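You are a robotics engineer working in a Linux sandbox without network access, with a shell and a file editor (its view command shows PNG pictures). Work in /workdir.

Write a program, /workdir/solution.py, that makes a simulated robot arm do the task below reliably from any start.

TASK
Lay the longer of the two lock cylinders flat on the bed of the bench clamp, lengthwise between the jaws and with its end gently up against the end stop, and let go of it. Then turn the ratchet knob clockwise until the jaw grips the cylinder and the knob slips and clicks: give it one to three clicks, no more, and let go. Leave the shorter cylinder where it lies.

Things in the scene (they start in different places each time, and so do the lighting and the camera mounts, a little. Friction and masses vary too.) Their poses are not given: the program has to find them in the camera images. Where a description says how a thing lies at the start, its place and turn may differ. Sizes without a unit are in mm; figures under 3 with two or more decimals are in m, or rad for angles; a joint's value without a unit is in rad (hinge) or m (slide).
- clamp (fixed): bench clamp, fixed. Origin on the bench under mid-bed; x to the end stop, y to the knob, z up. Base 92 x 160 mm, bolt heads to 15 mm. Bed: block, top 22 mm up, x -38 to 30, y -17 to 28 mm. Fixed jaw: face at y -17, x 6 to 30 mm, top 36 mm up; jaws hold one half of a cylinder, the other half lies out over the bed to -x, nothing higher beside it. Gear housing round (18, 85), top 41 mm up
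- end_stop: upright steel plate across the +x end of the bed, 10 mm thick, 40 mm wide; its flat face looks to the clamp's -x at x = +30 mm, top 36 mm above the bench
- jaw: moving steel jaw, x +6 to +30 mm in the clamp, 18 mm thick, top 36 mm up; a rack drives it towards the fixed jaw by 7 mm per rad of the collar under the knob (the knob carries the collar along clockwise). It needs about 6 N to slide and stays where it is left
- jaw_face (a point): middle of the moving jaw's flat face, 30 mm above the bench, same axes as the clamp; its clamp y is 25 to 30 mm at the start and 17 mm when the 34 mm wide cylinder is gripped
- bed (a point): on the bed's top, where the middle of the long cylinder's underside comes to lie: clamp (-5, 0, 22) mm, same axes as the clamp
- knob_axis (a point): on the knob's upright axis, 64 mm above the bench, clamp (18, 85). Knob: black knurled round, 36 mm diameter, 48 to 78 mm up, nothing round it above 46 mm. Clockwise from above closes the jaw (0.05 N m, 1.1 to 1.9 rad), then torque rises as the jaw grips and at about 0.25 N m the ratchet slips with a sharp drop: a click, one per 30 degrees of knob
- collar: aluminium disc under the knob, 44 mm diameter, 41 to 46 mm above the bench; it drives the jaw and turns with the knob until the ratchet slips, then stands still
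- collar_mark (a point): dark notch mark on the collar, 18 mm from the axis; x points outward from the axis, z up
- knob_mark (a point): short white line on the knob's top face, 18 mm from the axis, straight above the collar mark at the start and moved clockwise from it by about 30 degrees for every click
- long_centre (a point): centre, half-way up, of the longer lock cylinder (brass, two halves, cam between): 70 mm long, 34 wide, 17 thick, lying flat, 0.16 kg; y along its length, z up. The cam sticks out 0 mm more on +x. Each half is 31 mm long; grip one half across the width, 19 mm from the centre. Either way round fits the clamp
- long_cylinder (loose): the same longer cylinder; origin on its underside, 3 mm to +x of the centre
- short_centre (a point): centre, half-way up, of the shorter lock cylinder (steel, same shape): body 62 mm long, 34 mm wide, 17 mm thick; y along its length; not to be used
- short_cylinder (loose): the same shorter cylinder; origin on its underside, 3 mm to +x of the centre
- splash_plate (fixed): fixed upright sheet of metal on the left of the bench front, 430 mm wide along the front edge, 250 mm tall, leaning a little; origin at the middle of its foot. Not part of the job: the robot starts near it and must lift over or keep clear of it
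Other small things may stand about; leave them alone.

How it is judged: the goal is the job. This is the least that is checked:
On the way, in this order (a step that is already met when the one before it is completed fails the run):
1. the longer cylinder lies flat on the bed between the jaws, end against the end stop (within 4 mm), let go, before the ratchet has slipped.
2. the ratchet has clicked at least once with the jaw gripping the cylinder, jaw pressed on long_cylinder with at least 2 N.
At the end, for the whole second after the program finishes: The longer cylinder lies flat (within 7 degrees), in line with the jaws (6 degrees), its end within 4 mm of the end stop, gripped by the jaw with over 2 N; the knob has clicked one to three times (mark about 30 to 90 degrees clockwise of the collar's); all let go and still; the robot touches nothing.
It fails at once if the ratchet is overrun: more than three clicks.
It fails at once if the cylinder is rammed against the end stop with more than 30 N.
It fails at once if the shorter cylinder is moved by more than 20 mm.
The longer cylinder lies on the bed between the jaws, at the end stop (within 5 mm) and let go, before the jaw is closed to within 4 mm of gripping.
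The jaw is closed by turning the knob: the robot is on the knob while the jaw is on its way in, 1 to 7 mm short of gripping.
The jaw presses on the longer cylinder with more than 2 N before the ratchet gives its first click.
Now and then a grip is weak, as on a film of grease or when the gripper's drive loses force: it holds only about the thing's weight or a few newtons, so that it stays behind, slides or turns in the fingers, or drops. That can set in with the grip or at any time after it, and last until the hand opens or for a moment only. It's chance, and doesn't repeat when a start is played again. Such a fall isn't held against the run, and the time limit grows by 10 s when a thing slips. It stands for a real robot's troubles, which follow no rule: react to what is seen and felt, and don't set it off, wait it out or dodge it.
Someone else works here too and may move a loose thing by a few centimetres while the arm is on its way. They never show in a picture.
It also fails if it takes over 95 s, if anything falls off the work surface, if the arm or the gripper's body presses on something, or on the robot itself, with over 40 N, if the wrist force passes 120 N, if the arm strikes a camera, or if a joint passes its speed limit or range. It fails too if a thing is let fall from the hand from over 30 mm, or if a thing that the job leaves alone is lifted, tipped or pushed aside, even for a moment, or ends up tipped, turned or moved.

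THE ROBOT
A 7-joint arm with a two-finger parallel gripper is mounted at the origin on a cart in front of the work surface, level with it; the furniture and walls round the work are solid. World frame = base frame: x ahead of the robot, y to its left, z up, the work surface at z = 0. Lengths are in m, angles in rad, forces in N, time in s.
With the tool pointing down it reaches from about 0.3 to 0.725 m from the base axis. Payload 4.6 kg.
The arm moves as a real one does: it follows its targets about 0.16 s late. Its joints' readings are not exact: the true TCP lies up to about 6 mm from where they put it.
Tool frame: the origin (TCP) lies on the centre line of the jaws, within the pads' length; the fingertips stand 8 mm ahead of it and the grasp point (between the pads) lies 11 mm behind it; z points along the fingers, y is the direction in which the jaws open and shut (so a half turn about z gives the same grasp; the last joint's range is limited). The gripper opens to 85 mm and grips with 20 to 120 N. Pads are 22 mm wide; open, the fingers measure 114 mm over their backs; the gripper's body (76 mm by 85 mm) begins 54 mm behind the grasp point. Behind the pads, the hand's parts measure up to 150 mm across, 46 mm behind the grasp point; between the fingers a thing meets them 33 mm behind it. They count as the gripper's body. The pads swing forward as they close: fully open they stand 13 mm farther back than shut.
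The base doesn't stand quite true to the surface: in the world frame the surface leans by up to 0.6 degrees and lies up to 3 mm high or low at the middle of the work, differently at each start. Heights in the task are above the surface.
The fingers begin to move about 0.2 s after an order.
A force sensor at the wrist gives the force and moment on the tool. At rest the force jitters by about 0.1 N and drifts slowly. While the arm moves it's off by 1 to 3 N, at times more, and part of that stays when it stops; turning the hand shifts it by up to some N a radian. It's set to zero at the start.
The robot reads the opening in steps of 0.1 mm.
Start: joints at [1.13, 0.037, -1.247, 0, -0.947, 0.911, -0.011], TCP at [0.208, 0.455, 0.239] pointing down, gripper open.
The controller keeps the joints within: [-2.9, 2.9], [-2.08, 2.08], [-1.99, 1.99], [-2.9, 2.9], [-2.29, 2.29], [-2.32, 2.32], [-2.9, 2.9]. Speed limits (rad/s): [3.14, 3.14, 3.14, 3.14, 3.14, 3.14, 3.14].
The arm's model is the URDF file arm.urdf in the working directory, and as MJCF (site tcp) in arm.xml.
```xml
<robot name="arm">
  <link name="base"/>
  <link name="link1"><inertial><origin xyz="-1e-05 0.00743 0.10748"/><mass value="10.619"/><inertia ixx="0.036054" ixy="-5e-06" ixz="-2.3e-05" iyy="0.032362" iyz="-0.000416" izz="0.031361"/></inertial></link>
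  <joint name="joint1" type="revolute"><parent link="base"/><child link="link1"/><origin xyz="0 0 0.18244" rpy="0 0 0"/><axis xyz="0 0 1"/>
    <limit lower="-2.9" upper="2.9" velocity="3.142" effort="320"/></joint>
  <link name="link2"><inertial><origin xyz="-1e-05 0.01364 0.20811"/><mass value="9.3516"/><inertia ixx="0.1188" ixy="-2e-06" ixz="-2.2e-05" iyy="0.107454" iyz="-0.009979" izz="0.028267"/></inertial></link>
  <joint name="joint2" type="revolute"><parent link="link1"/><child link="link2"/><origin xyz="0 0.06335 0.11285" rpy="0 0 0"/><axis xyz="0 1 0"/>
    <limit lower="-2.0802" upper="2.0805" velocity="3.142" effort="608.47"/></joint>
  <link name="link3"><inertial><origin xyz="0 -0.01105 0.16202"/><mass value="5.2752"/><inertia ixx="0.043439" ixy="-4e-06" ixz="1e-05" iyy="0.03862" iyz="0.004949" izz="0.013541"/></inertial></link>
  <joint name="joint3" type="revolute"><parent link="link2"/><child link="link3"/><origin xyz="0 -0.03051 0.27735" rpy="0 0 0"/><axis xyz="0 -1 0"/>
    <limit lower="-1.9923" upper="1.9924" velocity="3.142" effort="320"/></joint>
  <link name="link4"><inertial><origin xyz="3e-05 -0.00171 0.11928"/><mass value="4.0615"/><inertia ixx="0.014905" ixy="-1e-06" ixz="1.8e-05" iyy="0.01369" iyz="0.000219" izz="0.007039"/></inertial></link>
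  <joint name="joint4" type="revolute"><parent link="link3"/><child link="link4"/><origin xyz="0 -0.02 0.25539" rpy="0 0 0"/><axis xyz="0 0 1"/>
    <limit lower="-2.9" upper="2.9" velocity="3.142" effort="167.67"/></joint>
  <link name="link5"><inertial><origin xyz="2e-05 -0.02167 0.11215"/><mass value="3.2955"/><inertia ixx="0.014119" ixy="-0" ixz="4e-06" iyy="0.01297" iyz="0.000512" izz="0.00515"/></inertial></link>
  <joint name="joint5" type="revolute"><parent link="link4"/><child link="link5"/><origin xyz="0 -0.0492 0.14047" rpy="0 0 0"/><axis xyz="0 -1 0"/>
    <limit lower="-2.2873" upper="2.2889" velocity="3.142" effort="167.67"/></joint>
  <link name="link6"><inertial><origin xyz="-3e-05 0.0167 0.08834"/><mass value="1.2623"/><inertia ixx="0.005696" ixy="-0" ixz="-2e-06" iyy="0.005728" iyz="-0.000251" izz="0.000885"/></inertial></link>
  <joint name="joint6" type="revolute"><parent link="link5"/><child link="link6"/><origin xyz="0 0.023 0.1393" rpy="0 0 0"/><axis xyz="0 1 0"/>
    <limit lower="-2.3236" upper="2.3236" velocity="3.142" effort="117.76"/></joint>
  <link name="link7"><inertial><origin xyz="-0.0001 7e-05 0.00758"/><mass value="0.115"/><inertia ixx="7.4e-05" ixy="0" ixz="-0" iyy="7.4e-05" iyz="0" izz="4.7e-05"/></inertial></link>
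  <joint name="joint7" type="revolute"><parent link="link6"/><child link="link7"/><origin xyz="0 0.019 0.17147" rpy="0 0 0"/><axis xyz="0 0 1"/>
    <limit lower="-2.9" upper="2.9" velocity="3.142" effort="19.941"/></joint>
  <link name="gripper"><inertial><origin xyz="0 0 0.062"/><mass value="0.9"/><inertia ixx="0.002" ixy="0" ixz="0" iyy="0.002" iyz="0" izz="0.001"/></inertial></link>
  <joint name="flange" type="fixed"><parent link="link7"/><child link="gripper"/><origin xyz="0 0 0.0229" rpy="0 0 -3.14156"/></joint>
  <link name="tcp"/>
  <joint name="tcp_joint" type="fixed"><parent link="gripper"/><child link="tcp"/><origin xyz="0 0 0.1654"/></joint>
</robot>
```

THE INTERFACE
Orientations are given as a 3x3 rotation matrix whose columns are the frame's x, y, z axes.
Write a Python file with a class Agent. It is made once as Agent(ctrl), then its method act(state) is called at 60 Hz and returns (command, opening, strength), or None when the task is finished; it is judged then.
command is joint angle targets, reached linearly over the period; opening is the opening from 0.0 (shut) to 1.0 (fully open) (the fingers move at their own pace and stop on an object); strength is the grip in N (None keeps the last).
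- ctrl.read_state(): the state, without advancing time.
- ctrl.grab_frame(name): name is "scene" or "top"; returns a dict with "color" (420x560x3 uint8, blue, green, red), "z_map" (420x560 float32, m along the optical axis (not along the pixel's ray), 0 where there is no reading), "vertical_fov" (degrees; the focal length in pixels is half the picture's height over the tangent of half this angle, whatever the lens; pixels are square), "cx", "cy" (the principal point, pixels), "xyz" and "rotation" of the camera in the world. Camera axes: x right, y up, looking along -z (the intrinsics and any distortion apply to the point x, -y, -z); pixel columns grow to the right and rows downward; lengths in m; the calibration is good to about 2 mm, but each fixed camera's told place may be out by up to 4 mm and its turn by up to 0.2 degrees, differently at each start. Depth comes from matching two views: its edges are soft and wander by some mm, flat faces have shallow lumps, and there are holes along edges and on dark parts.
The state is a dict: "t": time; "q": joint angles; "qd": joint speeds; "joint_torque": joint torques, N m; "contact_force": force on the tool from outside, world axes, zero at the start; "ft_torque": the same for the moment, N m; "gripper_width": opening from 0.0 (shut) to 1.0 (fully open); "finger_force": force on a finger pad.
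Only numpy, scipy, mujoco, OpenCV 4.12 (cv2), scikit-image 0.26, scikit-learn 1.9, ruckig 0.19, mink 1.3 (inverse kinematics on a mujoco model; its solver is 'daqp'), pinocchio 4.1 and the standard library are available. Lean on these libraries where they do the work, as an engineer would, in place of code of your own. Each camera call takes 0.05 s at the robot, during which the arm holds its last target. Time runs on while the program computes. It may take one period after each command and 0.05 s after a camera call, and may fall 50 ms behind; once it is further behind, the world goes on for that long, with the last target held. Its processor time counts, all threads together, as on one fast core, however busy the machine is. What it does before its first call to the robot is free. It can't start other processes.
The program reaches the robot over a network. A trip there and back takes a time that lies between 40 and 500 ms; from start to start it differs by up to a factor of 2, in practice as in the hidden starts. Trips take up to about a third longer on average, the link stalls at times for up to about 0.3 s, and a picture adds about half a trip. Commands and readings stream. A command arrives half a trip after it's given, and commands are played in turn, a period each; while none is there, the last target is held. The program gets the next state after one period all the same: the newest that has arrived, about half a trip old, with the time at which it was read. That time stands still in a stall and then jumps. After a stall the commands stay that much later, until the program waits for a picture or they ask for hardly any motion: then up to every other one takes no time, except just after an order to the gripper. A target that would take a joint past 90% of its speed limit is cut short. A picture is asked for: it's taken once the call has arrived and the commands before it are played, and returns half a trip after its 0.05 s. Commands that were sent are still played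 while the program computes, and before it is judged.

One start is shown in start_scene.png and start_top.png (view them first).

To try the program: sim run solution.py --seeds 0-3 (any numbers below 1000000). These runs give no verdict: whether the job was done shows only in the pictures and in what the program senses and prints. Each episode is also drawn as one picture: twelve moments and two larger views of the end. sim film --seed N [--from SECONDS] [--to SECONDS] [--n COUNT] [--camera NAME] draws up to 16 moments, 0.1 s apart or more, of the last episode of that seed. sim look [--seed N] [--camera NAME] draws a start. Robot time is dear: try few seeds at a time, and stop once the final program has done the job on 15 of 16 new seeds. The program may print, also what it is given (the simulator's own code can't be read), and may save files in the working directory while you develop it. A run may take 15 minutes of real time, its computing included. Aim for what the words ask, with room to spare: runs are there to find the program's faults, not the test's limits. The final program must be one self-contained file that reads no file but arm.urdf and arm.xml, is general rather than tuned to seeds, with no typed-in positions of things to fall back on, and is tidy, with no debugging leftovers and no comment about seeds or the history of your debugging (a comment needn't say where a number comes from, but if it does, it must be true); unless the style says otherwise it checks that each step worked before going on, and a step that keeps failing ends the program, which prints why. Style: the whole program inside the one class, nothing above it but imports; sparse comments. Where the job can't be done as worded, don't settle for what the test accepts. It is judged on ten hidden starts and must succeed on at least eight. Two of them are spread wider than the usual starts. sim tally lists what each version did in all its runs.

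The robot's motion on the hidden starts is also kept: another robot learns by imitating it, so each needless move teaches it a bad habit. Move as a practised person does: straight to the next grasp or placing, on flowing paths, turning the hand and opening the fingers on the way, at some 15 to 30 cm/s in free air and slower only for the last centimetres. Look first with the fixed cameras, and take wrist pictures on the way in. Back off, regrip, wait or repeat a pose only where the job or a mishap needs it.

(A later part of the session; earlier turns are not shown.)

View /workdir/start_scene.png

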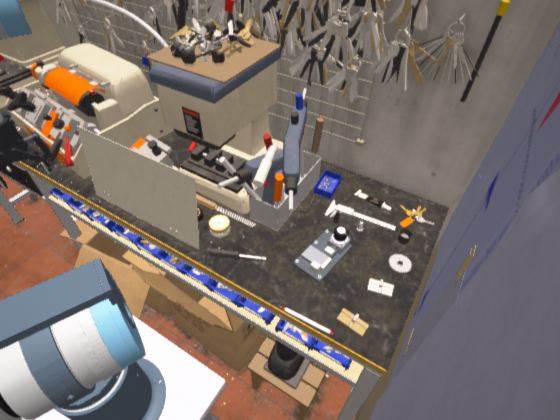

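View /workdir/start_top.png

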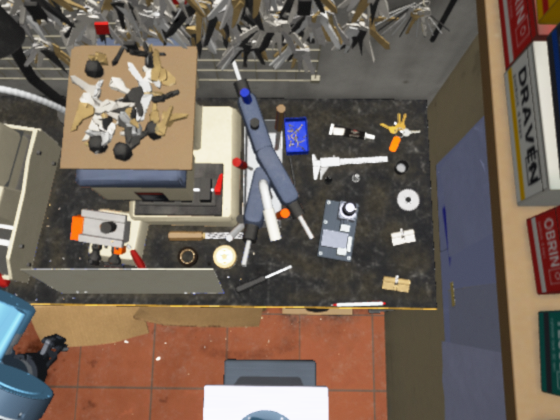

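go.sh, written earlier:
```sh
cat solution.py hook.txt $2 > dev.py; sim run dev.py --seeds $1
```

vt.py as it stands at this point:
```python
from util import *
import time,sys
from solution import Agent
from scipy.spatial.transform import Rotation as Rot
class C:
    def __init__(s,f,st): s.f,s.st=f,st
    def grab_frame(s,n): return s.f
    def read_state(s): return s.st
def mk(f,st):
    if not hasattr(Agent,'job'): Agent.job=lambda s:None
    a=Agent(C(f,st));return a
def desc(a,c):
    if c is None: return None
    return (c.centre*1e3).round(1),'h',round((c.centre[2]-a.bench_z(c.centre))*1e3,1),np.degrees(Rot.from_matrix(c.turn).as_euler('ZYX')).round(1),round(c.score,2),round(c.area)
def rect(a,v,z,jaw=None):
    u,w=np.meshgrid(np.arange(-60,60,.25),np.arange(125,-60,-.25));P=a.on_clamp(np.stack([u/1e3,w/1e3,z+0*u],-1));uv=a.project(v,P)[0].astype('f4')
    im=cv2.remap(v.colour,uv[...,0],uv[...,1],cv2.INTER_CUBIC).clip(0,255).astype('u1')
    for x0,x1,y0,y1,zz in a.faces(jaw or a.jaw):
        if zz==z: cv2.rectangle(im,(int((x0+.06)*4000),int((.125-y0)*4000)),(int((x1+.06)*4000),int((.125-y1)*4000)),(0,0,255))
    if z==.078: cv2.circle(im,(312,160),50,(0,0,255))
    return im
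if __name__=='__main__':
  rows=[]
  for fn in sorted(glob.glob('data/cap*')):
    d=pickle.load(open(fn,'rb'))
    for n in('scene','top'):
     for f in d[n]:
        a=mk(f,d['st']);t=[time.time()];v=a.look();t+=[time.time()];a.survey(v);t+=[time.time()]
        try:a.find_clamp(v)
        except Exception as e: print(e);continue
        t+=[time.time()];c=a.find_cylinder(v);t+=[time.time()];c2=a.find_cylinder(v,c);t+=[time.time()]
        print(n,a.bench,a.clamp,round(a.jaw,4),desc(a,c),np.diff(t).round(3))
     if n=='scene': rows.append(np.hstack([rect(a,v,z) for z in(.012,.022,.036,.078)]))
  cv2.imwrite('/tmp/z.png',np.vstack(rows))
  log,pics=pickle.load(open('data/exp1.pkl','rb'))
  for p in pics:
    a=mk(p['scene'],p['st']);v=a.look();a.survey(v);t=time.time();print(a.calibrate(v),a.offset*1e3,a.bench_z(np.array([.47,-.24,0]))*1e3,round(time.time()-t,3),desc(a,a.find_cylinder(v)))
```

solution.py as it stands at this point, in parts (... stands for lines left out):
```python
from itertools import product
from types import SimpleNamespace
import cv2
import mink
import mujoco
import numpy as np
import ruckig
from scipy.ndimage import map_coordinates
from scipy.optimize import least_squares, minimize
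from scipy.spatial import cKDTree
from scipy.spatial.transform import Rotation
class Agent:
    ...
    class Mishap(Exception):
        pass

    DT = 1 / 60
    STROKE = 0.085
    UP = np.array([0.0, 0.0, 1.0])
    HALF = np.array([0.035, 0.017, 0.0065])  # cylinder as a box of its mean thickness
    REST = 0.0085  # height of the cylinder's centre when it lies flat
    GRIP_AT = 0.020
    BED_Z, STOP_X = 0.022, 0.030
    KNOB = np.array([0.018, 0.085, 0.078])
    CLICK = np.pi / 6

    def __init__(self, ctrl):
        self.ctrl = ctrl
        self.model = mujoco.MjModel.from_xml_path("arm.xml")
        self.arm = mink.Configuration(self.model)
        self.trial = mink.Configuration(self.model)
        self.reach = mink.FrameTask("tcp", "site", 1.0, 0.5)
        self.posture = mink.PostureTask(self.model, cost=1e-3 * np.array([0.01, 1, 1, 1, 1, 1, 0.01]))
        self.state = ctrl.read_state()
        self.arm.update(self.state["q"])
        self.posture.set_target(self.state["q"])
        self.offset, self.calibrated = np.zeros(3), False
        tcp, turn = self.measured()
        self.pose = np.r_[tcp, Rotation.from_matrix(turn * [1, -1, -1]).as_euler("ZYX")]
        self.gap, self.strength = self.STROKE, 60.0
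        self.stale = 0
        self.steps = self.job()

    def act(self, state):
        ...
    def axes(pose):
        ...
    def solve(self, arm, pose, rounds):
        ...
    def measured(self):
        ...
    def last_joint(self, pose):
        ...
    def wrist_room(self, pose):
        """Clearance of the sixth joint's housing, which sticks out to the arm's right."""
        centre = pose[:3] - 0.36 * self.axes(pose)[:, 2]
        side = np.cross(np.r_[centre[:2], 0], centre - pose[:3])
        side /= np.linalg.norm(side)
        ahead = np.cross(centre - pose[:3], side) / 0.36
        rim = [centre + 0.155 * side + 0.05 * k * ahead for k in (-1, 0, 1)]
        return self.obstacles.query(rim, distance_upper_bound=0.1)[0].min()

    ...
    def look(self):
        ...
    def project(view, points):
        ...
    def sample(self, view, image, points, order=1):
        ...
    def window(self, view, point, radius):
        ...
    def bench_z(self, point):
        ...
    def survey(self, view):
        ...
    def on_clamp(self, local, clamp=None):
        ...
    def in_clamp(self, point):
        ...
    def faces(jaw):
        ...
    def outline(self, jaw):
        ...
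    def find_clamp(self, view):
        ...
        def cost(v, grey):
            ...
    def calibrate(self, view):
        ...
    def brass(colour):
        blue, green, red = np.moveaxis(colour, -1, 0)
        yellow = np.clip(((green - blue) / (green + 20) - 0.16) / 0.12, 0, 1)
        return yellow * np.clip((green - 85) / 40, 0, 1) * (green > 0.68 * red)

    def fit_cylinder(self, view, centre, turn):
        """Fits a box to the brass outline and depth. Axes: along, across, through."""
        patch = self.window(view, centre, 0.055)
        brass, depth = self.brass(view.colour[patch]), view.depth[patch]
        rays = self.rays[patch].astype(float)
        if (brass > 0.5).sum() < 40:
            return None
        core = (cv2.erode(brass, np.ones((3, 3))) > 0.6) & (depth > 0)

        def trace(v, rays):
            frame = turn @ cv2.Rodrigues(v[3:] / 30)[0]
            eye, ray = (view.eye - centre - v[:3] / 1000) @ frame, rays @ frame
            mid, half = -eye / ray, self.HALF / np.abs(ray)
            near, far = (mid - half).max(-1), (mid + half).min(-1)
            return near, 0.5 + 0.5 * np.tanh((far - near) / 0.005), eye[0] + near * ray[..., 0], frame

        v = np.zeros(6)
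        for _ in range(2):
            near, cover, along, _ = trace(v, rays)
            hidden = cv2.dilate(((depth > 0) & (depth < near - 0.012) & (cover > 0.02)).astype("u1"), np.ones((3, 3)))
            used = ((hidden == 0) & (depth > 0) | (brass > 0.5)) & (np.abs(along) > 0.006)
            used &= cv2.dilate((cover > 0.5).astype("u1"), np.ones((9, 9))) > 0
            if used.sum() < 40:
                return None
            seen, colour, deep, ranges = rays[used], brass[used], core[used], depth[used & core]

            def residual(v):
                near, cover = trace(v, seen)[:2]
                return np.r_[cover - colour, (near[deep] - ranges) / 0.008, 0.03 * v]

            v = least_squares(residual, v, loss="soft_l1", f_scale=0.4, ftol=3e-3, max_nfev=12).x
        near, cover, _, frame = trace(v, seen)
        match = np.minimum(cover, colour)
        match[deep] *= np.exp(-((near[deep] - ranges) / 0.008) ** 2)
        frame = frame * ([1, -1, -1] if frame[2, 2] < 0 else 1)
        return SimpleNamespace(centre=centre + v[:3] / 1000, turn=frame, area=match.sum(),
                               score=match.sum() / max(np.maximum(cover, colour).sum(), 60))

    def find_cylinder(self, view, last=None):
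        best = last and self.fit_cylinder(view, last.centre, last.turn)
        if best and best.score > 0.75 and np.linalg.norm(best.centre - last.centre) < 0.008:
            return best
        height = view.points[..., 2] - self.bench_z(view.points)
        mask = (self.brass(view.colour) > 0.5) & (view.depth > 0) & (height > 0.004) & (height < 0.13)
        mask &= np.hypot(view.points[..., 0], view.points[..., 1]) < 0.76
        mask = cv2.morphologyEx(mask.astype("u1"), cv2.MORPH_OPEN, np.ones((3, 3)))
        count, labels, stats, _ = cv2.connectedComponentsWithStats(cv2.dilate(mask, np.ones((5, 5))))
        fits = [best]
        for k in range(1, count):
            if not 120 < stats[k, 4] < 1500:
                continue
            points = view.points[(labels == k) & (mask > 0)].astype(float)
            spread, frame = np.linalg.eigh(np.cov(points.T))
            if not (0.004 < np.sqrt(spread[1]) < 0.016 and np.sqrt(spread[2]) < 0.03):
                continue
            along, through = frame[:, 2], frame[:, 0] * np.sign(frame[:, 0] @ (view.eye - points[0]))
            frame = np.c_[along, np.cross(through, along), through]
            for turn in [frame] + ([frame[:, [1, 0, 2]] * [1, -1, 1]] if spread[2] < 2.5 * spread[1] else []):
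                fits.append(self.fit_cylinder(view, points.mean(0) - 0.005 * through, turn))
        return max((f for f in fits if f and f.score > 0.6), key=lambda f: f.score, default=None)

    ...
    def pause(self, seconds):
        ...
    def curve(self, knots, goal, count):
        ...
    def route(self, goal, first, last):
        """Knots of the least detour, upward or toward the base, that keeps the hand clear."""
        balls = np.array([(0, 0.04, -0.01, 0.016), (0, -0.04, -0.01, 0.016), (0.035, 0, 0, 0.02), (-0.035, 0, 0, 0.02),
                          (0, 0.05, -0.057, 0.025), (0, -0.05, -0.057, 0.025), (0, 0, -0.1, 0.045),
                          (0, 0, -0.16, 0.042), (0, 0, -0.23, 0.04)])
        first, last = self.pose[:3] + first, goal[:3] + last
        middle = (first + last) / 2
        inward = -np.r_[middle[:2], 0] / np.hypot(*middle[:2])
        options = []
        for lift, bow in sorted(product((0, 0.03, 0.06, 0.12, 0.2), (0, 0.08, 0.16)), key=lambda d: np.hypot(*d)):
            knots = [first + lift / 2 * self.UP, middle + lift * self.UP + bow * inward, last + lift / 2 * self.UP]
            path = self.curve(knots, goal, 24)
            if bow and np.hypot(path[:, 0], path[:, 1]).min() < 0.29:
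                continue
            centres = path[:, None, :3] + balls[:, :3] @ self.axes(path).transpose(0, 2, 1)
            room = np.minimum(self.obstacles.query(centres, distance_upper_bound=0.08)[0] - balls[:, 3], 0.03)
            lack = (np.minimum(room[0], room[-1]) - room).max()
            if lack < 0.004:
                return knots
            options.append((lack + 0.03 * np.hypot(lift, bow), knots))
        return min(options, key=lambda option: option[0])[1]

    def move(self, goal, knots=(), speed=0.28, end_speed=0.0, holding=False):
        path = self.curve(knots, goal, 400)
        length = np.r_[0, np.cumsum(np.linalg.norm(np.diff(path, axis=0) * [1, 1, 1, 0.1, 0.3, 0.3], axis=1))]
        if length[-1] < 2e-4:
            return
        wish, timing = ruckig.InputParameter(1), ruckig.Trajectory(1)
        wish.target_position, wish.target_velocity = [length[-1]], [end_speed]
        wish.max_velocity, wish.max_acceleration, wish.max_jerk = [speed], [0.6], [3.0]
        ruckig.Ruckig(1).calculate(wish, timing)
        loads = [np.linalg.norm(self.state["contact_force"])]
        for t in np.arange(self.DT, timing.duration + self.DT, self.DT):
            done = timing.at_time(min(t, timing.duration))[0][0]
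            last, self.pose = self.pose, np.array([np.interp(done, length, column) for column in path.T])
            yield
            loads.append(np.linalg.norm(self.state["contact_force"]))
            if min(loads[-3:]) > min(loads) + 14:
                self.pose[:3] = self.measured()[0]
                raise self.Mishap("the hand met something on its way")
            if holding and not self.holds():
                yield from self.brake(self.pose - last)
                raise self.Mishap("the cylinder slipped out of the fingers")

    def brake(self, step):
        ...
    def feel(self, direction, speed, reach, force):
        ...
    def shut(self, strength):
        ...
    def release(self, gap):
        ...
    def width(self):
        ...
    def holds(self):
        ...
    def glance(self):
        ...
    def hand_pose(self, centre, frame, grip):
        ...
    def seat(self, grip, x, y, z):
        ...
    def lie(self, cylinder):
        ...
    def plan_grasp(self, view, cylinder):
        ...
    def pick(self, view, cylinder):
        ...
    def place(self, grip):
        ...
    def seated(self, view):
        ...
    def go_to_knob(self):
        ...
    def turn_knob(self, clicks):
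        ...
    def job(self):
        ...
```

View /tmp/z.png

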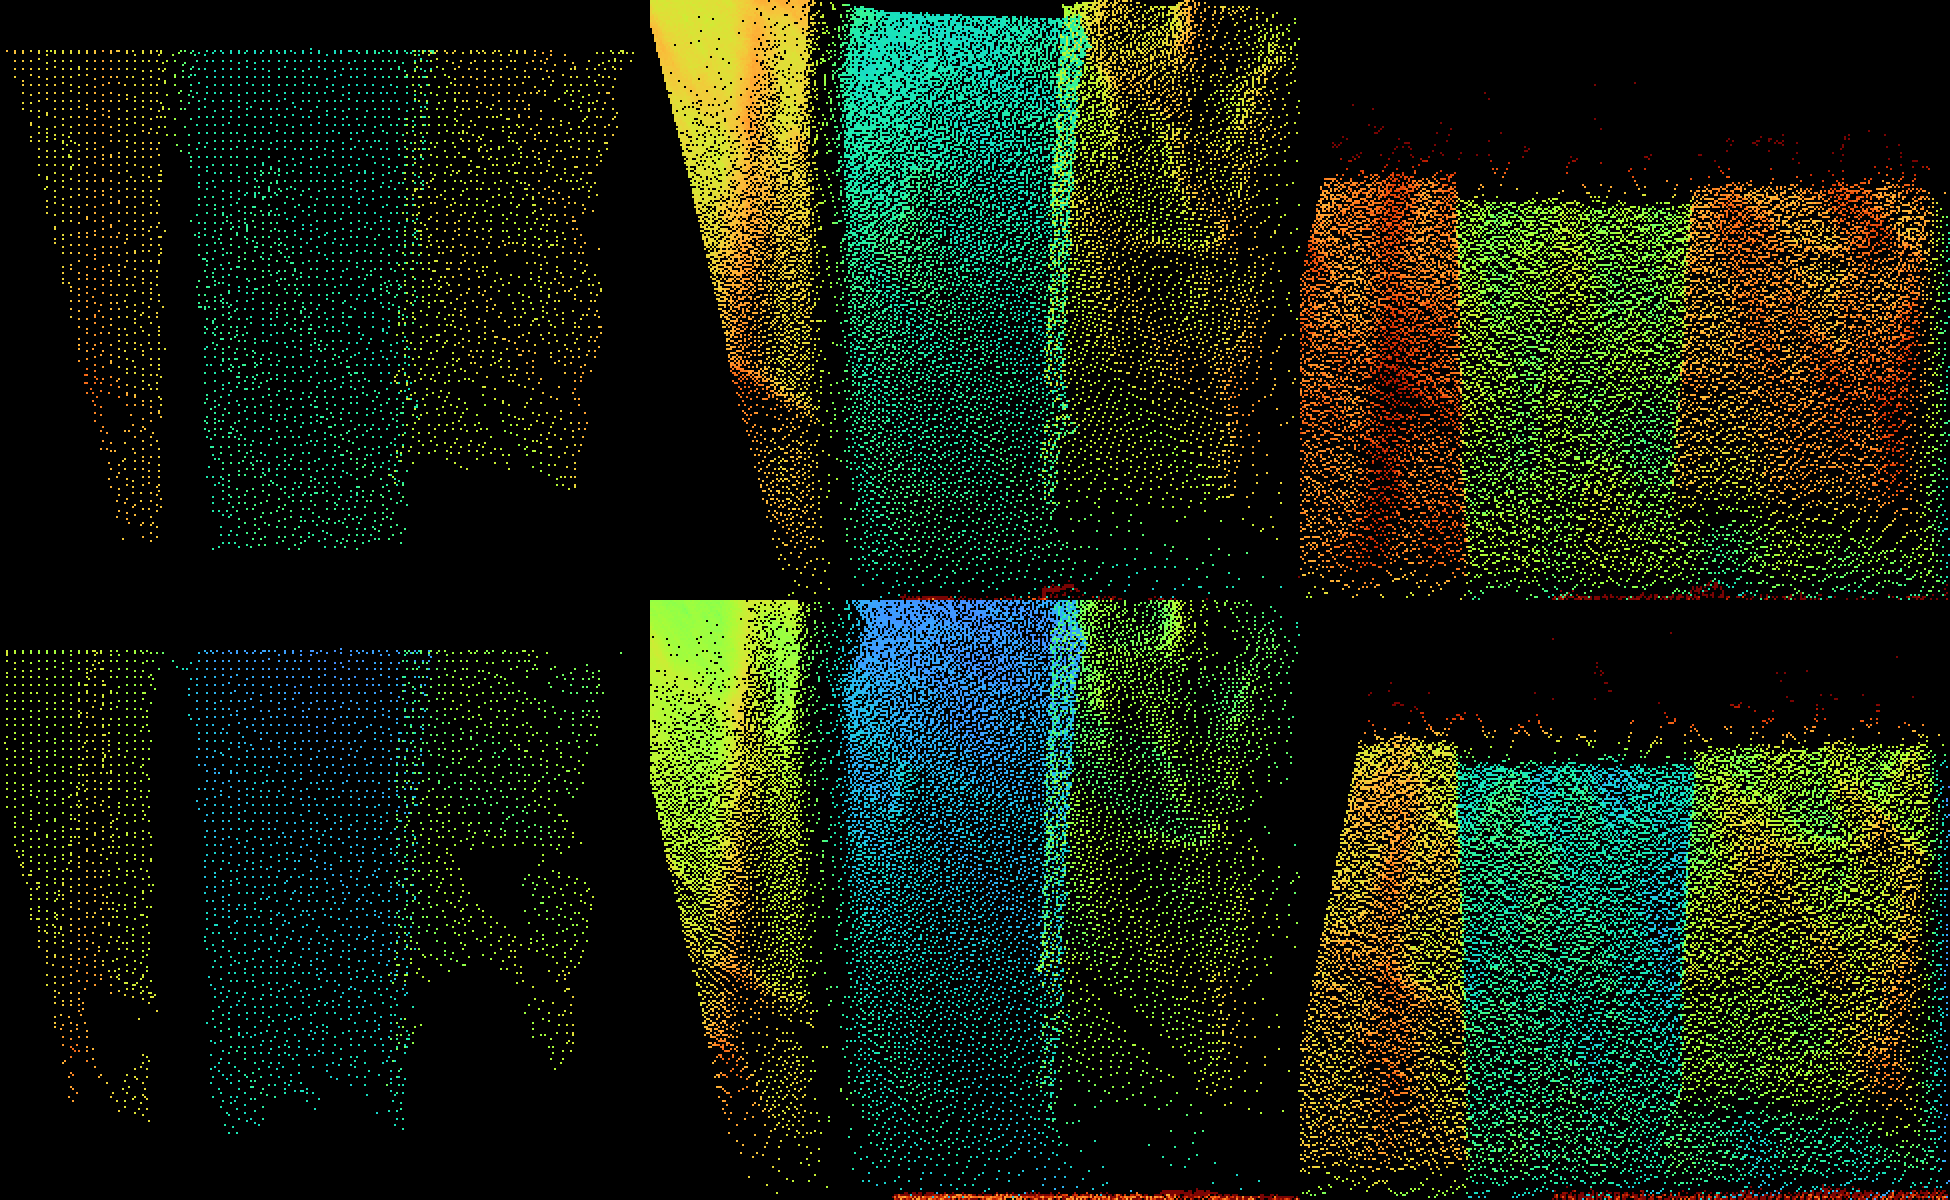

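```bash
cd /workdir; python - <<'E'
s=open('solution.py').read()
def rep(a,b):
    global s
    assert s.count(a)==1,(a,s.count(a)); s=s.replace(a,b)
rep('''        rim = [centre + 0.155 * side + 0.05 * k * ahead for k in (-1, 0, 1)]
        return self.obstacles.query(rim, distance_upper_bound=0.1)[0].min()
''','''        skin = [centre + out * side + 0.05 * k * ahead for out in np.linspace(0.05, 0.155, 7) for k in (-1, 1)]
        return self.obstacles.query(skin, distance_upper_bound=0.04)[0].min()

    def hand_room(self, poses, balls=HAND):
        centres = poses[..., None, :3] + balls[:, :3] @ np.swapaxes(self.axes(poses), -1, -2)
        return np.minimum(self.obstacles.query(centres, distance_upper_bound=0.08)[0] - balls[:, 3], 0.03)
''')
rep('''    CLICK = np.pi / 6
''','''    CLICK = np.pi / 6
    HAND = np.array([(0, 0.035, -0.008, 0.016), (0, -0.035, -0.008, 0.016), (0.035, 0, 0, 0.02), (-0.035, 0, 0, 0.02),
                     (0, 0.05, -0.057, 0.025), (0, -0.05, -0.057, 0.025), (0, 0, -0.1, 0.045),
                     (0, 0, -0.16, 0.042), (0, 0, -0.23, 0.04)])  # balls round hand and load, in tool axes
''')
rep('''        self.stale = 0
''','''        self.stale, self.clicks = 0, 0
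''')
rep('''        yellow = np.clip(((green - blue) / (green + 20) - 0.16) / 0.12, 0, 1)
        return yellow * np.clip((green - 85) / 40, 0, 1) * (green > 0.68 * red)
''','''        chroma = (red + green) / 2 - blue
        return chroma, (chroma > 0.2 * (green + 30)) & (green > 95) & (green > 0.68 * red)
''')
rep('''        brass, depth = self.brass(view.colour[patch]), view.depth[patch]
        rays = self.rays[patch].astype(float)
        if (brass > 0.5).sum() < 40:
            return None
''','''        (chroma, sure), depth = self.brass(view.colour[patch]), view.depth[patch]
        rays = self.rays[patch].astype(float)
        if not 40 < sure.sum() < 0.7 * sure.size:
            return None
        ground = np.median(chroma[~sure])
        brass = np.clip(((chroma - ground) / (np.median(chroma[sure]) - ground) - 0.15) / 0.6, 0, 1)
        brass *= cv2.dilate(sure.astype("u1"), np.ones((3, 3)))
''')
rep('''            used &= cv2.dilate((cover > 0.5).astype("u1"), np.ones((9, 9))) > 0
''','''            used &= cv2.dilate((cover > 0.5).astype("u1"), np.ones((9, 9))) > 0
            visible = (cover * used).sum() / max((cover * (np.abs(along) > 0.006)).sum(), 1)
''')
rep('area=match.sum()','visible=visible')
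rep('mask = (self.brass(view.colour) > 0.5) &','mask = self.brass(view.colour)[1] &')
i=s.index('        balls = np.array([(0, 0.04');j=s.index('        first, last = self.pose[:3] + first');s=s[:i]+s[j:]
rep('''            centres = path[:, None, :3] + balls[:, :3] @ self.axes(path).transpose(0, 2, 1)
            room = np.minimum(self.obstacles.query(centres, distance_upper_bound=0.08)[0] - balls[:, 3], 0.03)
''','''            room = self.hand_room(path)
''')
s=s[:s.index('    def move(self')]+'''    def move(self, goal, knots=(), speed=0.28, end_speed=0.0, holding=False, then_shut=None):
        path = self.curve(knots, goal, 400)
        length = np.r_[0, np.cumsum(np.linalg.norm(np.diff(path, axis=0) * [1, 1, 1, 0.12, 0.4, 0.4], axis=1))]
        wish, timing = ruckig.InputParameter(1), ruckig.Trajectory(1)
        wish.target_position, wish.target_velocity = [max(length[-1], 0.001)], [end_speed]
        wish.max_velocity, wish.max_acceleration, wish.max_jerk = [speed], [0.6], [3.0]
        ruckig.Ruckig(1).calculate(wish, timing)
        loads = [np.linalg.norm(self.state["contact_force"])]
        for t in np.arange(self.DT, timing.duration + self.DT, self.DT):
            done = timing.at_time(min(t, timing.duration))[0][0]
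            last, self.pose = self.pose, np.array([np.interp(done, length, column) for column in path.T])
            if then_shut and t > timing.duration - 0.12:
                self.gap, self.strength = 0.0, then_shut
            yield
            loads.append(np.linalg.norm(self.state["contact_force"]))
            if min(loads[-2:]) > min(loads) + 14:
                self.pose[:3] = self.measured()[0]
                raise self.Mishap("the hand met something on its way")
            if holding and not self.holds():
                yield from self.brake(self.pose - last)
                raise self.Mishap("the cylinder slipped out of the fingers")

    def brake(self, step):
        step[2] = max(step[2], 0)
        for share in np.linspace(1, 0, 14):
            self.pose = self.pose + share * step
            yield

    def feel(self, direction, speed, reach, force):
        """Creeps until the held cylinder meets something; False if it has not within the reach."""
        loads = []
        start = self.pose[:3].copy()
        while (self.measured()[0] - start) @ direction < reach:
            if self.stale < 3:
                self.pose[:3] += direction * speed * self.DT
            yield
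            if not self.holds():
                raise self.Mishap("the cylinder slipped out of the fingers")
            loads.append(-self.state["contact_force"] @ direction)
            if loads[-1] > 12 or (len(loads) > 5 and min(loads[-2:]) - np.median(loads[:-2][:20]) > force):
                self.pose[:3] -= direction * ((self.pose[:3] - self.measured()[0]) @ direction + 0.0002)
                return True
        return False

    def await_grip(self, what):
        widths = []
        for _ in range(150):
            yield
            if not self.stale:
                widths.append(self.width())
            if len(widths) > 3 and np.ptp(widths[-4:]) < 0.0004 and (self.state["finger_force"] > 5 or widths[-1] < 0.04):
                break
        if not self.holds():
            raise self.Mishap(f"the fingers missed the {what}")

    def release(self, gap=0.054):
        self.gap = gap
        for _ in range(150):
            yield
            if self.width() > 0.04 and self.state["finger_force"] < 1:
                return
        raise self.Mishap("the fingers do not open")

    def width(self):
        return self.state["gripper_width"] * self.STROKE

    def holds(self):
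        return 0.028 < self.width() < 0.039

    def glance(self):
        yield from self.pause(0.05)
        view = self.look()
        self.calibrate(view)
        return view

    # Fetching the cylinder

    def hand_pose(self, centre, frame, grip):
        """The pose that has the cylinder at this centre and frame, whose x points to the held end."""
        pose = np.r_[centre + frame @ grip.point, Rotation.from_matrix(frame @ grip.turn).as_euler("ZYX")]
        pose[3] += 2 * np.pi * np.round(self.last_joint(pose) / (2 * np.pi))
        return pose

    def seat(self, grip, x, y, z):
        frame = cv2.Rodrigues((self.clamp[2] + np.pi) * self.UP)[0]
        centre = self.on_clamp([self.STOP_X - self.HALF[0] + x, y, self.BED_Z + self.REST + z])
        return self.hand_pose(centre, frame, grip)

    def lie(self, cylinder):
        """Centre and frame of a resting cylinder; the fitted box leans a little, as one edge is thinner."""
        yaw, pitch, roll = Rotation.from_matrix(cylinder.turn).as_euler("ZYX")
        pitch *= abs(pitch) > 0.09
        roll *= abs(roll) > 0.55
        centre = cylinder.centre + self.SUNK * self.UP
        floor = self.bench_z(centre) + self.REST
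        if not pitch and not roll and centre[2] < floor + 0.005:
            centre[2] = floor
        return centre, Rotation.from_euler("ZYX", [yaw, pitch, roll]).as_matrix()

    def plan_grasp(self, view, cylinder):
        """Chooses the end, the opening and the hand's lean, which keeps the wrist off the wall."""
        centre, lying = self.lie(cylinder)
        near = view.points[self.window(view, centre, 0.07)].reshape(-1, 3) - centre
        options = []
        for end in (1, -1):
            frame = lying * [end, end, 1]
            x, y, z = (near @ frame).T
            beside = np.abs(y[(np.abs(x - self.GRIP_AT) < 0.014) & (z > -0.002) & (z < 0.03)])
            crowd, gap = min((np.sum((beside > 0.024) & (beside < gap / 2 + 0.012)) + extra, gap)
                             for gap, extra in ((0.06, 0), (0.046, 5)))
            for lean, flip in product(np.radians(np.arange(-16, 33, 4)), (1, -1)):
                rise = 0.0025 - self.REST + 0.007 * np.cos(lean) + 0.011 * abs(np.sin(lean))
                grip = SimpleNamespace(point=np.array([self.GRIP_AT, 0, rise]), gap=gap, frame=frame, lean=lean,
                                       turn=cv2.Rodrigues(np.array([0, lean, 0]))[0] * [flip, flip, 1])
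                grip.pose = self.hand_pose(centre, frame, grip)
                now, taken, placed = (self.last_joint(p) for p in (self.pose, grip.pose, self.seat(grip, 0, 0, 0)))
                turning = abs(taken - now) + abs(placed - taken) + max(placed + 1, 0)
                limit = max(abs(taken), abs(placed)) > 2.8
                options.append((0.3 * turning + abs(lean) + abs(grip.pose[4]) + 0.05 * crowd + 100 * limit, grip))
        best = (np.inf, None)
        for cost, grip in sorted(options, key=lambda option: option[0]):
            if cost < best[0]:
                cost += 200 * max(0.028 - self.wrist_room(grip.pose), 0)
                cost += 200 * max(0.003 - self.hand_room(grip.pose, self.HAND[:7]).min(), 0)
                best = min(best, (cost, grip), key=lambda option: option[0])
        return best[1]

    def topple(self, cylinder):
        """Pushes a cylinder that has fallen onto an edge or an end over, away from the clamp."""
        push = cylinder.turn[:, 2] * [1, 1, 0] / np.linalg.norm(cylinder.turn[:2, 2])
        push *= np.sign(push @ (cylinder.centre - self.on_clamp([0, 0.03, 0])))
        top = cylinder.centre[2] + np.abs(cylinder.turn[2]) @ self.HALF
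        start = np.r_[cylinder.centre[:2] - 0.03 * push[:2], top - 0.002, np.arctan2(push[1], push[0]), 0, 0]
        start[3] += np.pi * np.round((self.pose[3] - start[3]) / np.pi)
        start[3] += np.pi * np.trunc(self.last_joint(start) / 2.8)
        self.gap = 0.001
        clear = max(self.pose[2], top + 0.05)
        yield from self.move(start, [np.r_[self.pose[:2], clear + 0.02], np.r_[start[:2], clear + 0.02]], speed=0.16)
        yield from self.move(start + np.r_[0.045 * push, 0, 0, 0], speed=0.06)

    def pick(self, view, cylinder):
        for looks in range(4):
            if abs(cylinder.turn[2, 2]) < 0.45:
                yield from self.topple(cylinder)
                raise self.Mishap("the cylinder was not lying flat")
            grip = self.plan_grasp(view, cylinder)
            self.gap = grip.gap
            close = np.linalg.norm(grip.pose[:2] - self.pose[:2]) < 0.1 and abs(grip.pose[3] - self.pose[3]) < 0.7
            if looks == 3 or (close and (looks or cylinder.visible > 0.8)):
                break
            above = grip.pose + np.r_[0.04 * grip.frame[:2, 0], 0.07, 0, 0, 0]
            while above[2] < grip.pose[2] + 0.11 and self.hand_room(above, self.HAND[:6]).min() < 0.012:
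                above[2] += 0.01
            quarter = (above[:3] - self.pose[:3]) / 4
            yield from self.move(above, self.route(above, quarter * [1, 1, 0.3], -quarter))
            view = yield from self.glance()
            cylinder = self.find_cylinder(view, cylinder)
            if cylinder is None:
                raise self.Mishap("the long cylinder is not in sight")
        height = max(self.pose[2] - grip.pose[2], 0.05)
        yield from self.move(grip.pose, [grip.pose[:3] + k * height * self.UP for k in (0.9, 0.6)],
                             speed=0.16, then_shut=45.0)
        yield from self.await_grip("cylinder")
        return grip

    # Seating it

    def in_hand(self, view, grip):
        tcp, turn = self.measured()
        frame = turn * [1, -1, -1] @ grip.turn.T
        held = self.find_cylinder(view, SimpleNamespace(centre=tcp - frame @ grip.point - self.SUNK * self.UP, turn=frame))
        if held is None or not self.holds() or np.linalg.norm(held.centre - tcp) > 0.05:
            raise self.Mishap("the cylinder is not seen in the hand")
        back = held.turn[:, 0] * np.sign(held.turn[:, 0] @ (frame[:, 0] + self.UP / 2))
        droop = np.arctan2(back[2], back @ frame[:, 0])
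        return (tcp - held.centre - self.SUNK * self.UP) @ frame, droop

    def put_back(self, grip, point, droop):
        """Lays a cylinder that hangs askew down where it was taken, low end first."""
        tilt = np.clip(droop, -0.5 - grip.lean, 0.55 - grip.lean)
        swing = cv2.Rodrigues(np.array([0, tilt, 0]))[0]
        back, angle = grip.frame[:, 0], abs(droop - tilt)
        end = self.hand_pose(grip.pose[:3], grip.frame @ swing, SimpleNamespace(point=np.zeros(3), turn=grip.turn))
        end[2] += max((swing @ point)[2], 0.004) - grip.point[2] + 0.002
        length = np.linalg.norm(point) + self.HALF[0]
        start = end + np.r_[length * ((np.cos(angle) - 1) * back + np.sin(angle) * self.UP) + 0.004 * self.UP, 0, 0, 0]
        clear = max(self.pose[2], self.bench_z(self.pose[:3]) + 0.12)
        yield from self.move(start, [np.r_[p[:2], clear] for p in (self.pose, self.pose, start, start)],
                             speed=0.2, holding=True)
        self.strength = 20.0
        yield from self.move(end, [end[:3] + length * np.tan(angle / 2) * self.UP], speed=0.05)
        yield from self.pause(0.15)

    def place(self, grip):
        middle = min((self.jaw - 0.017) / 2, 0.004)
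        above = self.seat(grip, -0.004, middle, 0.036)
        lift = np.clip(np.linalg.norm(above[:2] - self.pose[:2]), 0.04, 0.075)
        yield from self.move(above, self.route(above, lift * self.UP, (lift - 0.04) / 2 * self.UP), holding=True)
        point, droop = self.in_hand((yield from self.glance()), grip)
        shift = point - grip.point
        if abs(droop) > 0.15 or not -0.009 < shift[0] < 0.012 or abs(shift[2]) > 0.005:
            yield from self.put_back(grip, point, droop)
            raise self.Mishap("the cylinder has shifted in the fingers")
        grip.point += shift * [0.5 if abs(shift[0]) < 0.003 else 1, 0, abs(shift[2]) > 0.002]
        yield from self.move(self.seat(grip, -0.003, middle, 0.0025), speed=0.08, end_speed=0.006, holding=True)
        if not (yield from self.feel(-self.UP, 0.006, 0.011, 2.5)):
            raise self.Mishap("the cylinder did not meet the bed")
        self.pose[2] += 0.0008
        yield from self.pause(0.15)
        ahead = np.array([np.cos(self.clamp[2]), np.sin(self.clamp[2]), 0])
        stopped = yield from self.feel(ahead, 0.004, 0.009, 2.5)
        yield from self.release()
        if not stopped:
            raise self.Mishap("the end stop was not felt")

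    def on_bed(self):
        centre = self.on_clamp([self.STOP_X - self.HALF[0], 0.002, self.BED_Z + self.REST - self.SUNK])
        return SimpleNamespace(centre=centre, turn=cv2.Rodrigues(self.clamp[2] * self.UP)[0])

    def seated(self, cylinder, slack):
        if cylinder is None:
            return False
        bed = self.on_bed()
        x, y, z = (cylinder.centre - bed.centre) @ bed.turn
        skew, pitch = np.abs(cylinder.turn[:, 0] @ bed.turn[:, 1:])
        return -slack < x < 0.005 and abs(y) < 0.01 and abs(z) < 0.004 and skew < 0.22 and pitch < 0.11

    # Tightening

    def take_knob(self):
        goal = np.r_[self.on_clamp(self.KNOB - 0.017 * self.UP), self.pose[3], 0, 0]
        goal[3] += max(self.last_joint(goal) + 1.0, 0) + min(self.last_joint(goal) + 2.7, 0)
        self.gap = 0.056
        reach = np.clip(np.linalg.norm(goal[:2] - self.pose[:2]), 0.02, 0.06)
        high = max(goal[2] + reach + 0.005, self.pose[2])
        knots = [np.r_[p[:2], high] for p in (self.pose, self.pose, goal, goal)] + [goal[:3] + reach / 2 * self.UP]
        yield from self.move(goal, knots, speed=0.2, then_shut=60.0)

    def turn_knob(self):
        """Counts clicks as teeth of the torque and stops in the notch after the second."""
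        free = (self.jaw - 0.017) / 0.007
        start, rest = self.state["q"][6], self.state["contact_force"] - self.knob_load
        stop, turned, rate = free + 0.85, 0.0, 0.0
        trace, peak, waited = [], None, 0
        while waited < (8 if self.clicks >= 2 else 30):
            left = min(stop, 2.8 - start) - turned
            wanted = min(1.2 if turned < free - 0.2 and not self.clicks else 0.75, np.sqrt(8 * max(left, 0)))
            rate = min(wanted, rate + 0.07) if self.stale < 4 else 0.0
            waited = waited + (not self.stale) if left < 0.005 else 0
            turned += rate * self.DT
            self.pose[3] -= rate * self.DT
            push = (self.state["contact_force"] - rest) * (self.stale < 4)
            self.pose[:3] += 1e-4 * self.DT * (push - np.clip(push, -3, 3))
            yield
            if self.stale:
                continue
            trace.append((self.state["q"][6] - start, self.state["ft_torque"][2]))
            angle, torque = np.mean(trace[-4:], axis=0)
            if peak is None:
                recent = [t for a, t in trace if a > angle - 0.35]
                if torque > np.percentile(recent, 15) + 0.11:
                    peak = (torque, angle)
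            elif torque > peak[0]:
                peak = (torque, angle)
            elif torque < peak[0] - 0.075:
                self.clicks += 1
                stop = peak[1] + 0.38 + self.CLICK * max(2 - self.clicks, 0)
                trace, peak = trace[-4:], None
        if self.clicks < 2:
            raise self.Mishap("the knob slipped in the fingers")

    # The job

    def step_back(self):
        """Lets go, rises clear and finds the cylinder again."""
        yield from self.release(0.056)
        for step in ([0, 0, 0], [0, 0, 0.05], [-0.06, 0.06, 0.02]):
            goal = self.pose + np.r_[step, 0, 0, 0]
            goal[2] = max(goal[2], self.bench_z(goal[:3]) + 0.095)
            yield from self.move(goal, speed=0.2)
            yield from self.pause(0.15)
            view = yield from self.glance()
            cylinder = self.find_cylinder(view, self.on_bed())
            if cylinder and cylinder.visible > 0.4:
                break
        return view, cylinder

    def job(self):
        view = self.look()
        self.survey(view)
        self.find_clamp(view)
        cylinder = self.find_cylinder(view)
        closing = False
        for _ in range(7):
            if cylinder is None and not closing:
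                raise self.Mishap("the long cylinder is not in sight")
            try:
                if not closing and not self.seated(cylinder, 0.002):
                    grip = yield from self.pick(view, cylinder)
                    yield from self.place(grip)
                yield from self.take_knob()
                self.knob_load = 0
                if not self.seated(self.find_cylinder(self.look(), self.on_bed()), 0.0035) and not closing:
                    raise self.Mishap("the cylinder is not seated")
                yield from self.await_grip("knob")
                closing = True
                yield from self.turn_knob()
                break
            except self.Mishap as why:
                print(f"Recovering: {why}")
                if closing:
                    yield from self.release(0.056)
                else:
                    view, cylinder = yield from self.step_back()
        else:
            raise self.Mishap("too many attempts have failed")
        yield from self.release(0.056)
        yield from self.move(self.pose + [0, 0, 0.05, 0, 0, 0], speed=0.2)
        if not self.seated(self.find_cylinder(self.look(), self.on_bed()), 0.004):
            raise self.Mishap("the cylinder has left its seat")
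'''
rep('''    GRIP_AT = 0.020
''','''    SUNK = 0.002  # the fitted box's centre lies this much below it
    GRIP_AT = 0.020
''')
rep("start, rest = self.state[\"q\"][6], self.state[\"contact_force\"] - self.knob_load","start = self.state[\"q\"][6]")
rep("def turn_knob(self):","def turn_knob(self, rest):")
rep("                self.knob_load = 0\n","                rest = self.state[\"contact_force\"]\n")
rep("self.turn_knob()","self.turn_knob(rest)")
open('solution.py','w').write(s)
h=open('hook.txt').read()
h=h.replace("def shut(s,*a):\n        yield from super().shut(*a)","def await_grip(s,*a):\n        yield from super().await_grip(*a)").replace("round(c.score,2),","round(c.score,2),round(c.visible,2),")
h=h.replace("s.say('knob',r,","s.say('knob',s.clicks,")
h+='''    def in_hand(s,v,g):
        r=super().in_hand(v,g);s.say('inhand',(r[0]-g.point)*1e3,round(r[1]*57.3));return r
'''
open('hook.txt','w').write(h)
E
sed -i 's/,round(c.area)/,round(c.visible,2)/' vt.py
python - <<'E'
from vt import *
from types import SimpleNamespace
log,pics=pickle.load(open(f'data/run_-240_3833.pkl','rb'))
a=mk(pics[0]['scene'],pics[0]['st']);v=a.look();a.survey(v);a.find_clamp(v)
for p in pics:
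    a.ctrl.f=p['scene'];v=a.look();t=time.time();c=a.find_cylinder(v);print(desc(a,c),a.in_clamp(c.centre)*1e3,time.time()-t)
log,pics=pickle.load(open('data/exp1.pkl','rb'))
for p in pics[:4]:
    a=mk(p['scene'],p['st']);v=a.look();a.survey(v);print(desc(a,a.find_cylinder(v)))
E
bash go.sh 1-3
```

```text
(array([ 474.2, -323.6,    8.3]), 'h', np.float64(6.2), array([-92.6,   0.8,  15.9]), np.float64(0.9), np.float64(0.96)) [142.2598  -8.0384   6.241 ] 0.04874467849731445
(array([ 474.3, -323.6,    8.4]), 'h', np.float64(6.4), array([-92.7,   0.9,  15.6]), np.float64(0.89), np.float64(0.97)) [142.2454  -7.9325   6.4175] 0.049841880798339844
(array([ 529.2, -180.6,   69.9]), 'h', np.float64(66.7), array([-102.8,    2.4,    8.9]), np.float64(0.83), np.float64(0.71)) [-10.2103   6.5065  66.7402] 0.0477757453918457
(array([ 527.1, -182.4,   30.9]), 'h', np.float64(27.7), array([-107.8,   -2.5,   15.1]), np.float64(0.89), np.float64(0.89)) [-8.0051  5.0227 27.7133] 0.04146766662597656
(array([ 522.2, -181.1,   31.4]), 'h', np.float64(28.2), array([-108.5,    0.7,   20.6]), np.float64(0.85), np.float64(0.88)) [-7.8994 -0.0641 28.2258] 0.04304814338684082
(array([ 511.2, -381.3,    4.7]), 'h', np.float64(7.0), array([ 92.4,  -1. , -16. ]), np.float64(0.9), np.float64(0.96))
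(array([ 511.6, -381.5,    4.4]), 'h', np.float64(6.8), array([-87.2,   0.8,  17.3]), np.float64(0.9), np.float64(0.96))
(array([ 511.4, -381.3,    4.4]), 'h', np.float64(6.9), array([ 92.6,  -1.3, -16.5]), np.float64(0.91), np.float64(0.95))
(array([ 511.2, -381.6,    4.7]), 'h', np.float64(7.0), array([ 91.6,  -0.3, -15.9]), np.float64(0.9), np.float64(0.96))
seed 1: ran (18.21 s, 0.16 s of it while the program computed)
  peaks (forces smoothed over 0.04 s; joint_speed as a share of its limit): {'wrist_N': 31.67, 'joint_speed': 0.38}
  printed:
    0.11 clamp [ 429.  -106.5  284. ] jaw 28.1
    0.11 cyl [ 511.5 -381.4    4.4] [ 92.8  -1.7 -18. ] 0.91 0.95 clampframe [286.6  13.5   6.8]
    0.11 grasp [ 510.5 -361.4    9.8   92.8   16.     0. ] 0.06 q7 -2.24 room inf
    4.21 cal True [-0.9 -2.8  0.1]
    4.21 cyl [ 512.4 -381.2    4.7] [ 93.1  -1.4 -12.5] 0.86 0.98 clampframe [286.7  14.4   7.2]
    4.21 grasp [ 511.3 -361.3    9.8   93.1   16.     0. ] 0.06 q7 -2.24 room inf
    5.62 shut 31.9 43.3 [-0.1  3.9 12.8]
    7.67 cal True [ 0.3 -3.9  0.2]
    7.67 cyl [433.1 -97.4  64.8] [104.3  -0.4 -18.8] 0.86 0.72 clampframe [-7.8  6.2 66.1]
    7.67 inhand [-0.6  1.8 -1. ] 0
    8.99 feel True 7.8 [-27.7   4.1  34.6]
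    9.94 feel True 1.9 [-25.5   3.9  35.7]
    12.18 cyl [431.3 -98.6  27.7] [-77.8   0.2  17.2] 0.91 0.91 clampframe [-7.2  4.2 29.1]
    12.36 shut 34.4 57.4 [-10.9   0.   29.4]
    15.53 knob 2 [17.4 83.6 62.3]
    16.88 cyl [426.1 -99.2  27.1] [-76.3  -0.   19.5] 0.9 0.91 clampframe [-7.8 -1.  28.5]
    log -22_3607
seed 2: ran (18.43 s, 0.24 s of it while the program computed)
  peaks (forces smoothed over 0.04 s; joint_speed as a share of its limit): {'wrist_N': 22.15, 'joint_speed': 0.38}; upsets: ['long_cylinder was moved 19 mm at 3.7 s']
  printed:
    0.09 clamp [ 501.3 -207.6  257.1] jaw 26.4
    0.09 cyl [ 559.9 -364.8   -1.4] [-100.8    0.5   19.4] 0.91 0.94 clampframe [140.1  92.1   5.5]
    0.09 grasp [ 563.6 -345.1    5.4   79.2   16.    -0. ] 0.06 q7 -1.93 room inf
    4.30 cal True [-4.2  0.1 -1.5]
    4.30 cyl [ 575.9 -373.7   -0.9] [-100.3    0.7   17.9] 0.92 0.98 clampframe [145.2 109.7   6. ]
    4.30 grasp [ 579.5 -354.     5.3   79.7   16.     0. ] 0.06 q7 -1.94 room inf
    6.06 shut 31.8 43.6 [-0.6  2.6 12.7]
    8.10 cal True [-2.6 -1.  -0.7]
    8.10 cyl [ 510.2 -198.9   61. ] [ 77.5  -1.1 -17.4] 0.85 0.79 clampframe [-10.5   6.7  66.3]
    8.10 inhand [-2.2  0.7  0.1] 1
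    9.30 feel True 6.6 [-26.9   4.1  35.3]
    10.18 feel True 1.2 [-25.5   3.9  36.1]
    12.53 cyl [ 507.  -201.    22.3] [-105.    -0.3   15.1] 0.89 0.89 clampframe [-7.7  4.1 27.7]
    12.73 shut 34.2 60.9 [-7.4  3.2 20.6]
    15.75 knob 2 [20.1 85.9 62.1]
    17.12 cyl [ 502.5 -199.7   23.1] [-105.6   -1.1   21. ] 0.88 0.9 clampframe [-8.  -0.7 28.5]
    log -296_3864
seed 3: ran (17.73 s, 0.33 s of it while the program computed)
  peaks (forces smoothed over 0.04 s; joint_speed as a share of its limit): {'wrist_N': 32.64, 'joint_speed': 0.38}; upsets: ['long_cylinder was moved 25 mm at 2.9 s']
  printed:
    0.12 clamp [ 469.3 -162.4  272.4] jaw 29.1
    0.12 cyl [ 437.9 -340.6    2.2] [103.8  -0.9 -17.8] 0.91 0.96 clampframe [176.7 -38.7   6.9]
    0.12 grasp [ 433.1 -321.1    6.3  103.8    8.     0. ] 0.06 q7 -2.45 room 0.031
    4.02 cal True [-2.5 -1.4  1.5]
    4.02 cyl [ 425.7 -319.3    2.1] [100.9  -0.9 -16.5] 0.9 0.91 clampframe [155. -50.   7.]
    4.02 grasp [ 422.  -299.7    5.4  100.9    4.     0. ] 0.06 q7 -2.38 room 0.028
    5.51 shut 32.0 42.7 [-3.9  3.7 23.2]
    7.24 cal True [-2.  -2.4  1.9]
    7.24 cyl [ 475.3 -152.2   61.3] [ 91.7  -0.  -14. ] 0.86 0.65 clampframe [-10.    6.4  65.4]
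    7.24 inhand [-2.3  2.2  0.3] 0
    8.50 feel True 13.1 [-26.9   4.1  33.7]
    9.38 feel True 1.9 [-24.8   4.   34.8]
    11.53 cyl [ 474.2 -155.    23.8] [-89.1  -2.4  17.7] 0.9 0.91 clampframe [-7.2  5.2 27.9]
    11.71 shut 34.4 56.9 [-15.    0.9  27.1]
    15.06 knob 2 [14.2 83.1 62.5]
    16.35 cyl [ 468.5 -154.4   23.8] [-89.7  -1.7  18.6] 0.86 0.9 clampframe [-8.  -0.5 28. ]
    log -272_3719
seed 1 drawn, picture: /workdir/pics/film_8_1.png
seed 2 drawn, picture: /workdir/pics/film_8_2.png
seed 3 drawn, picture: /workdir/pics/film_8_3.png
3 run
```

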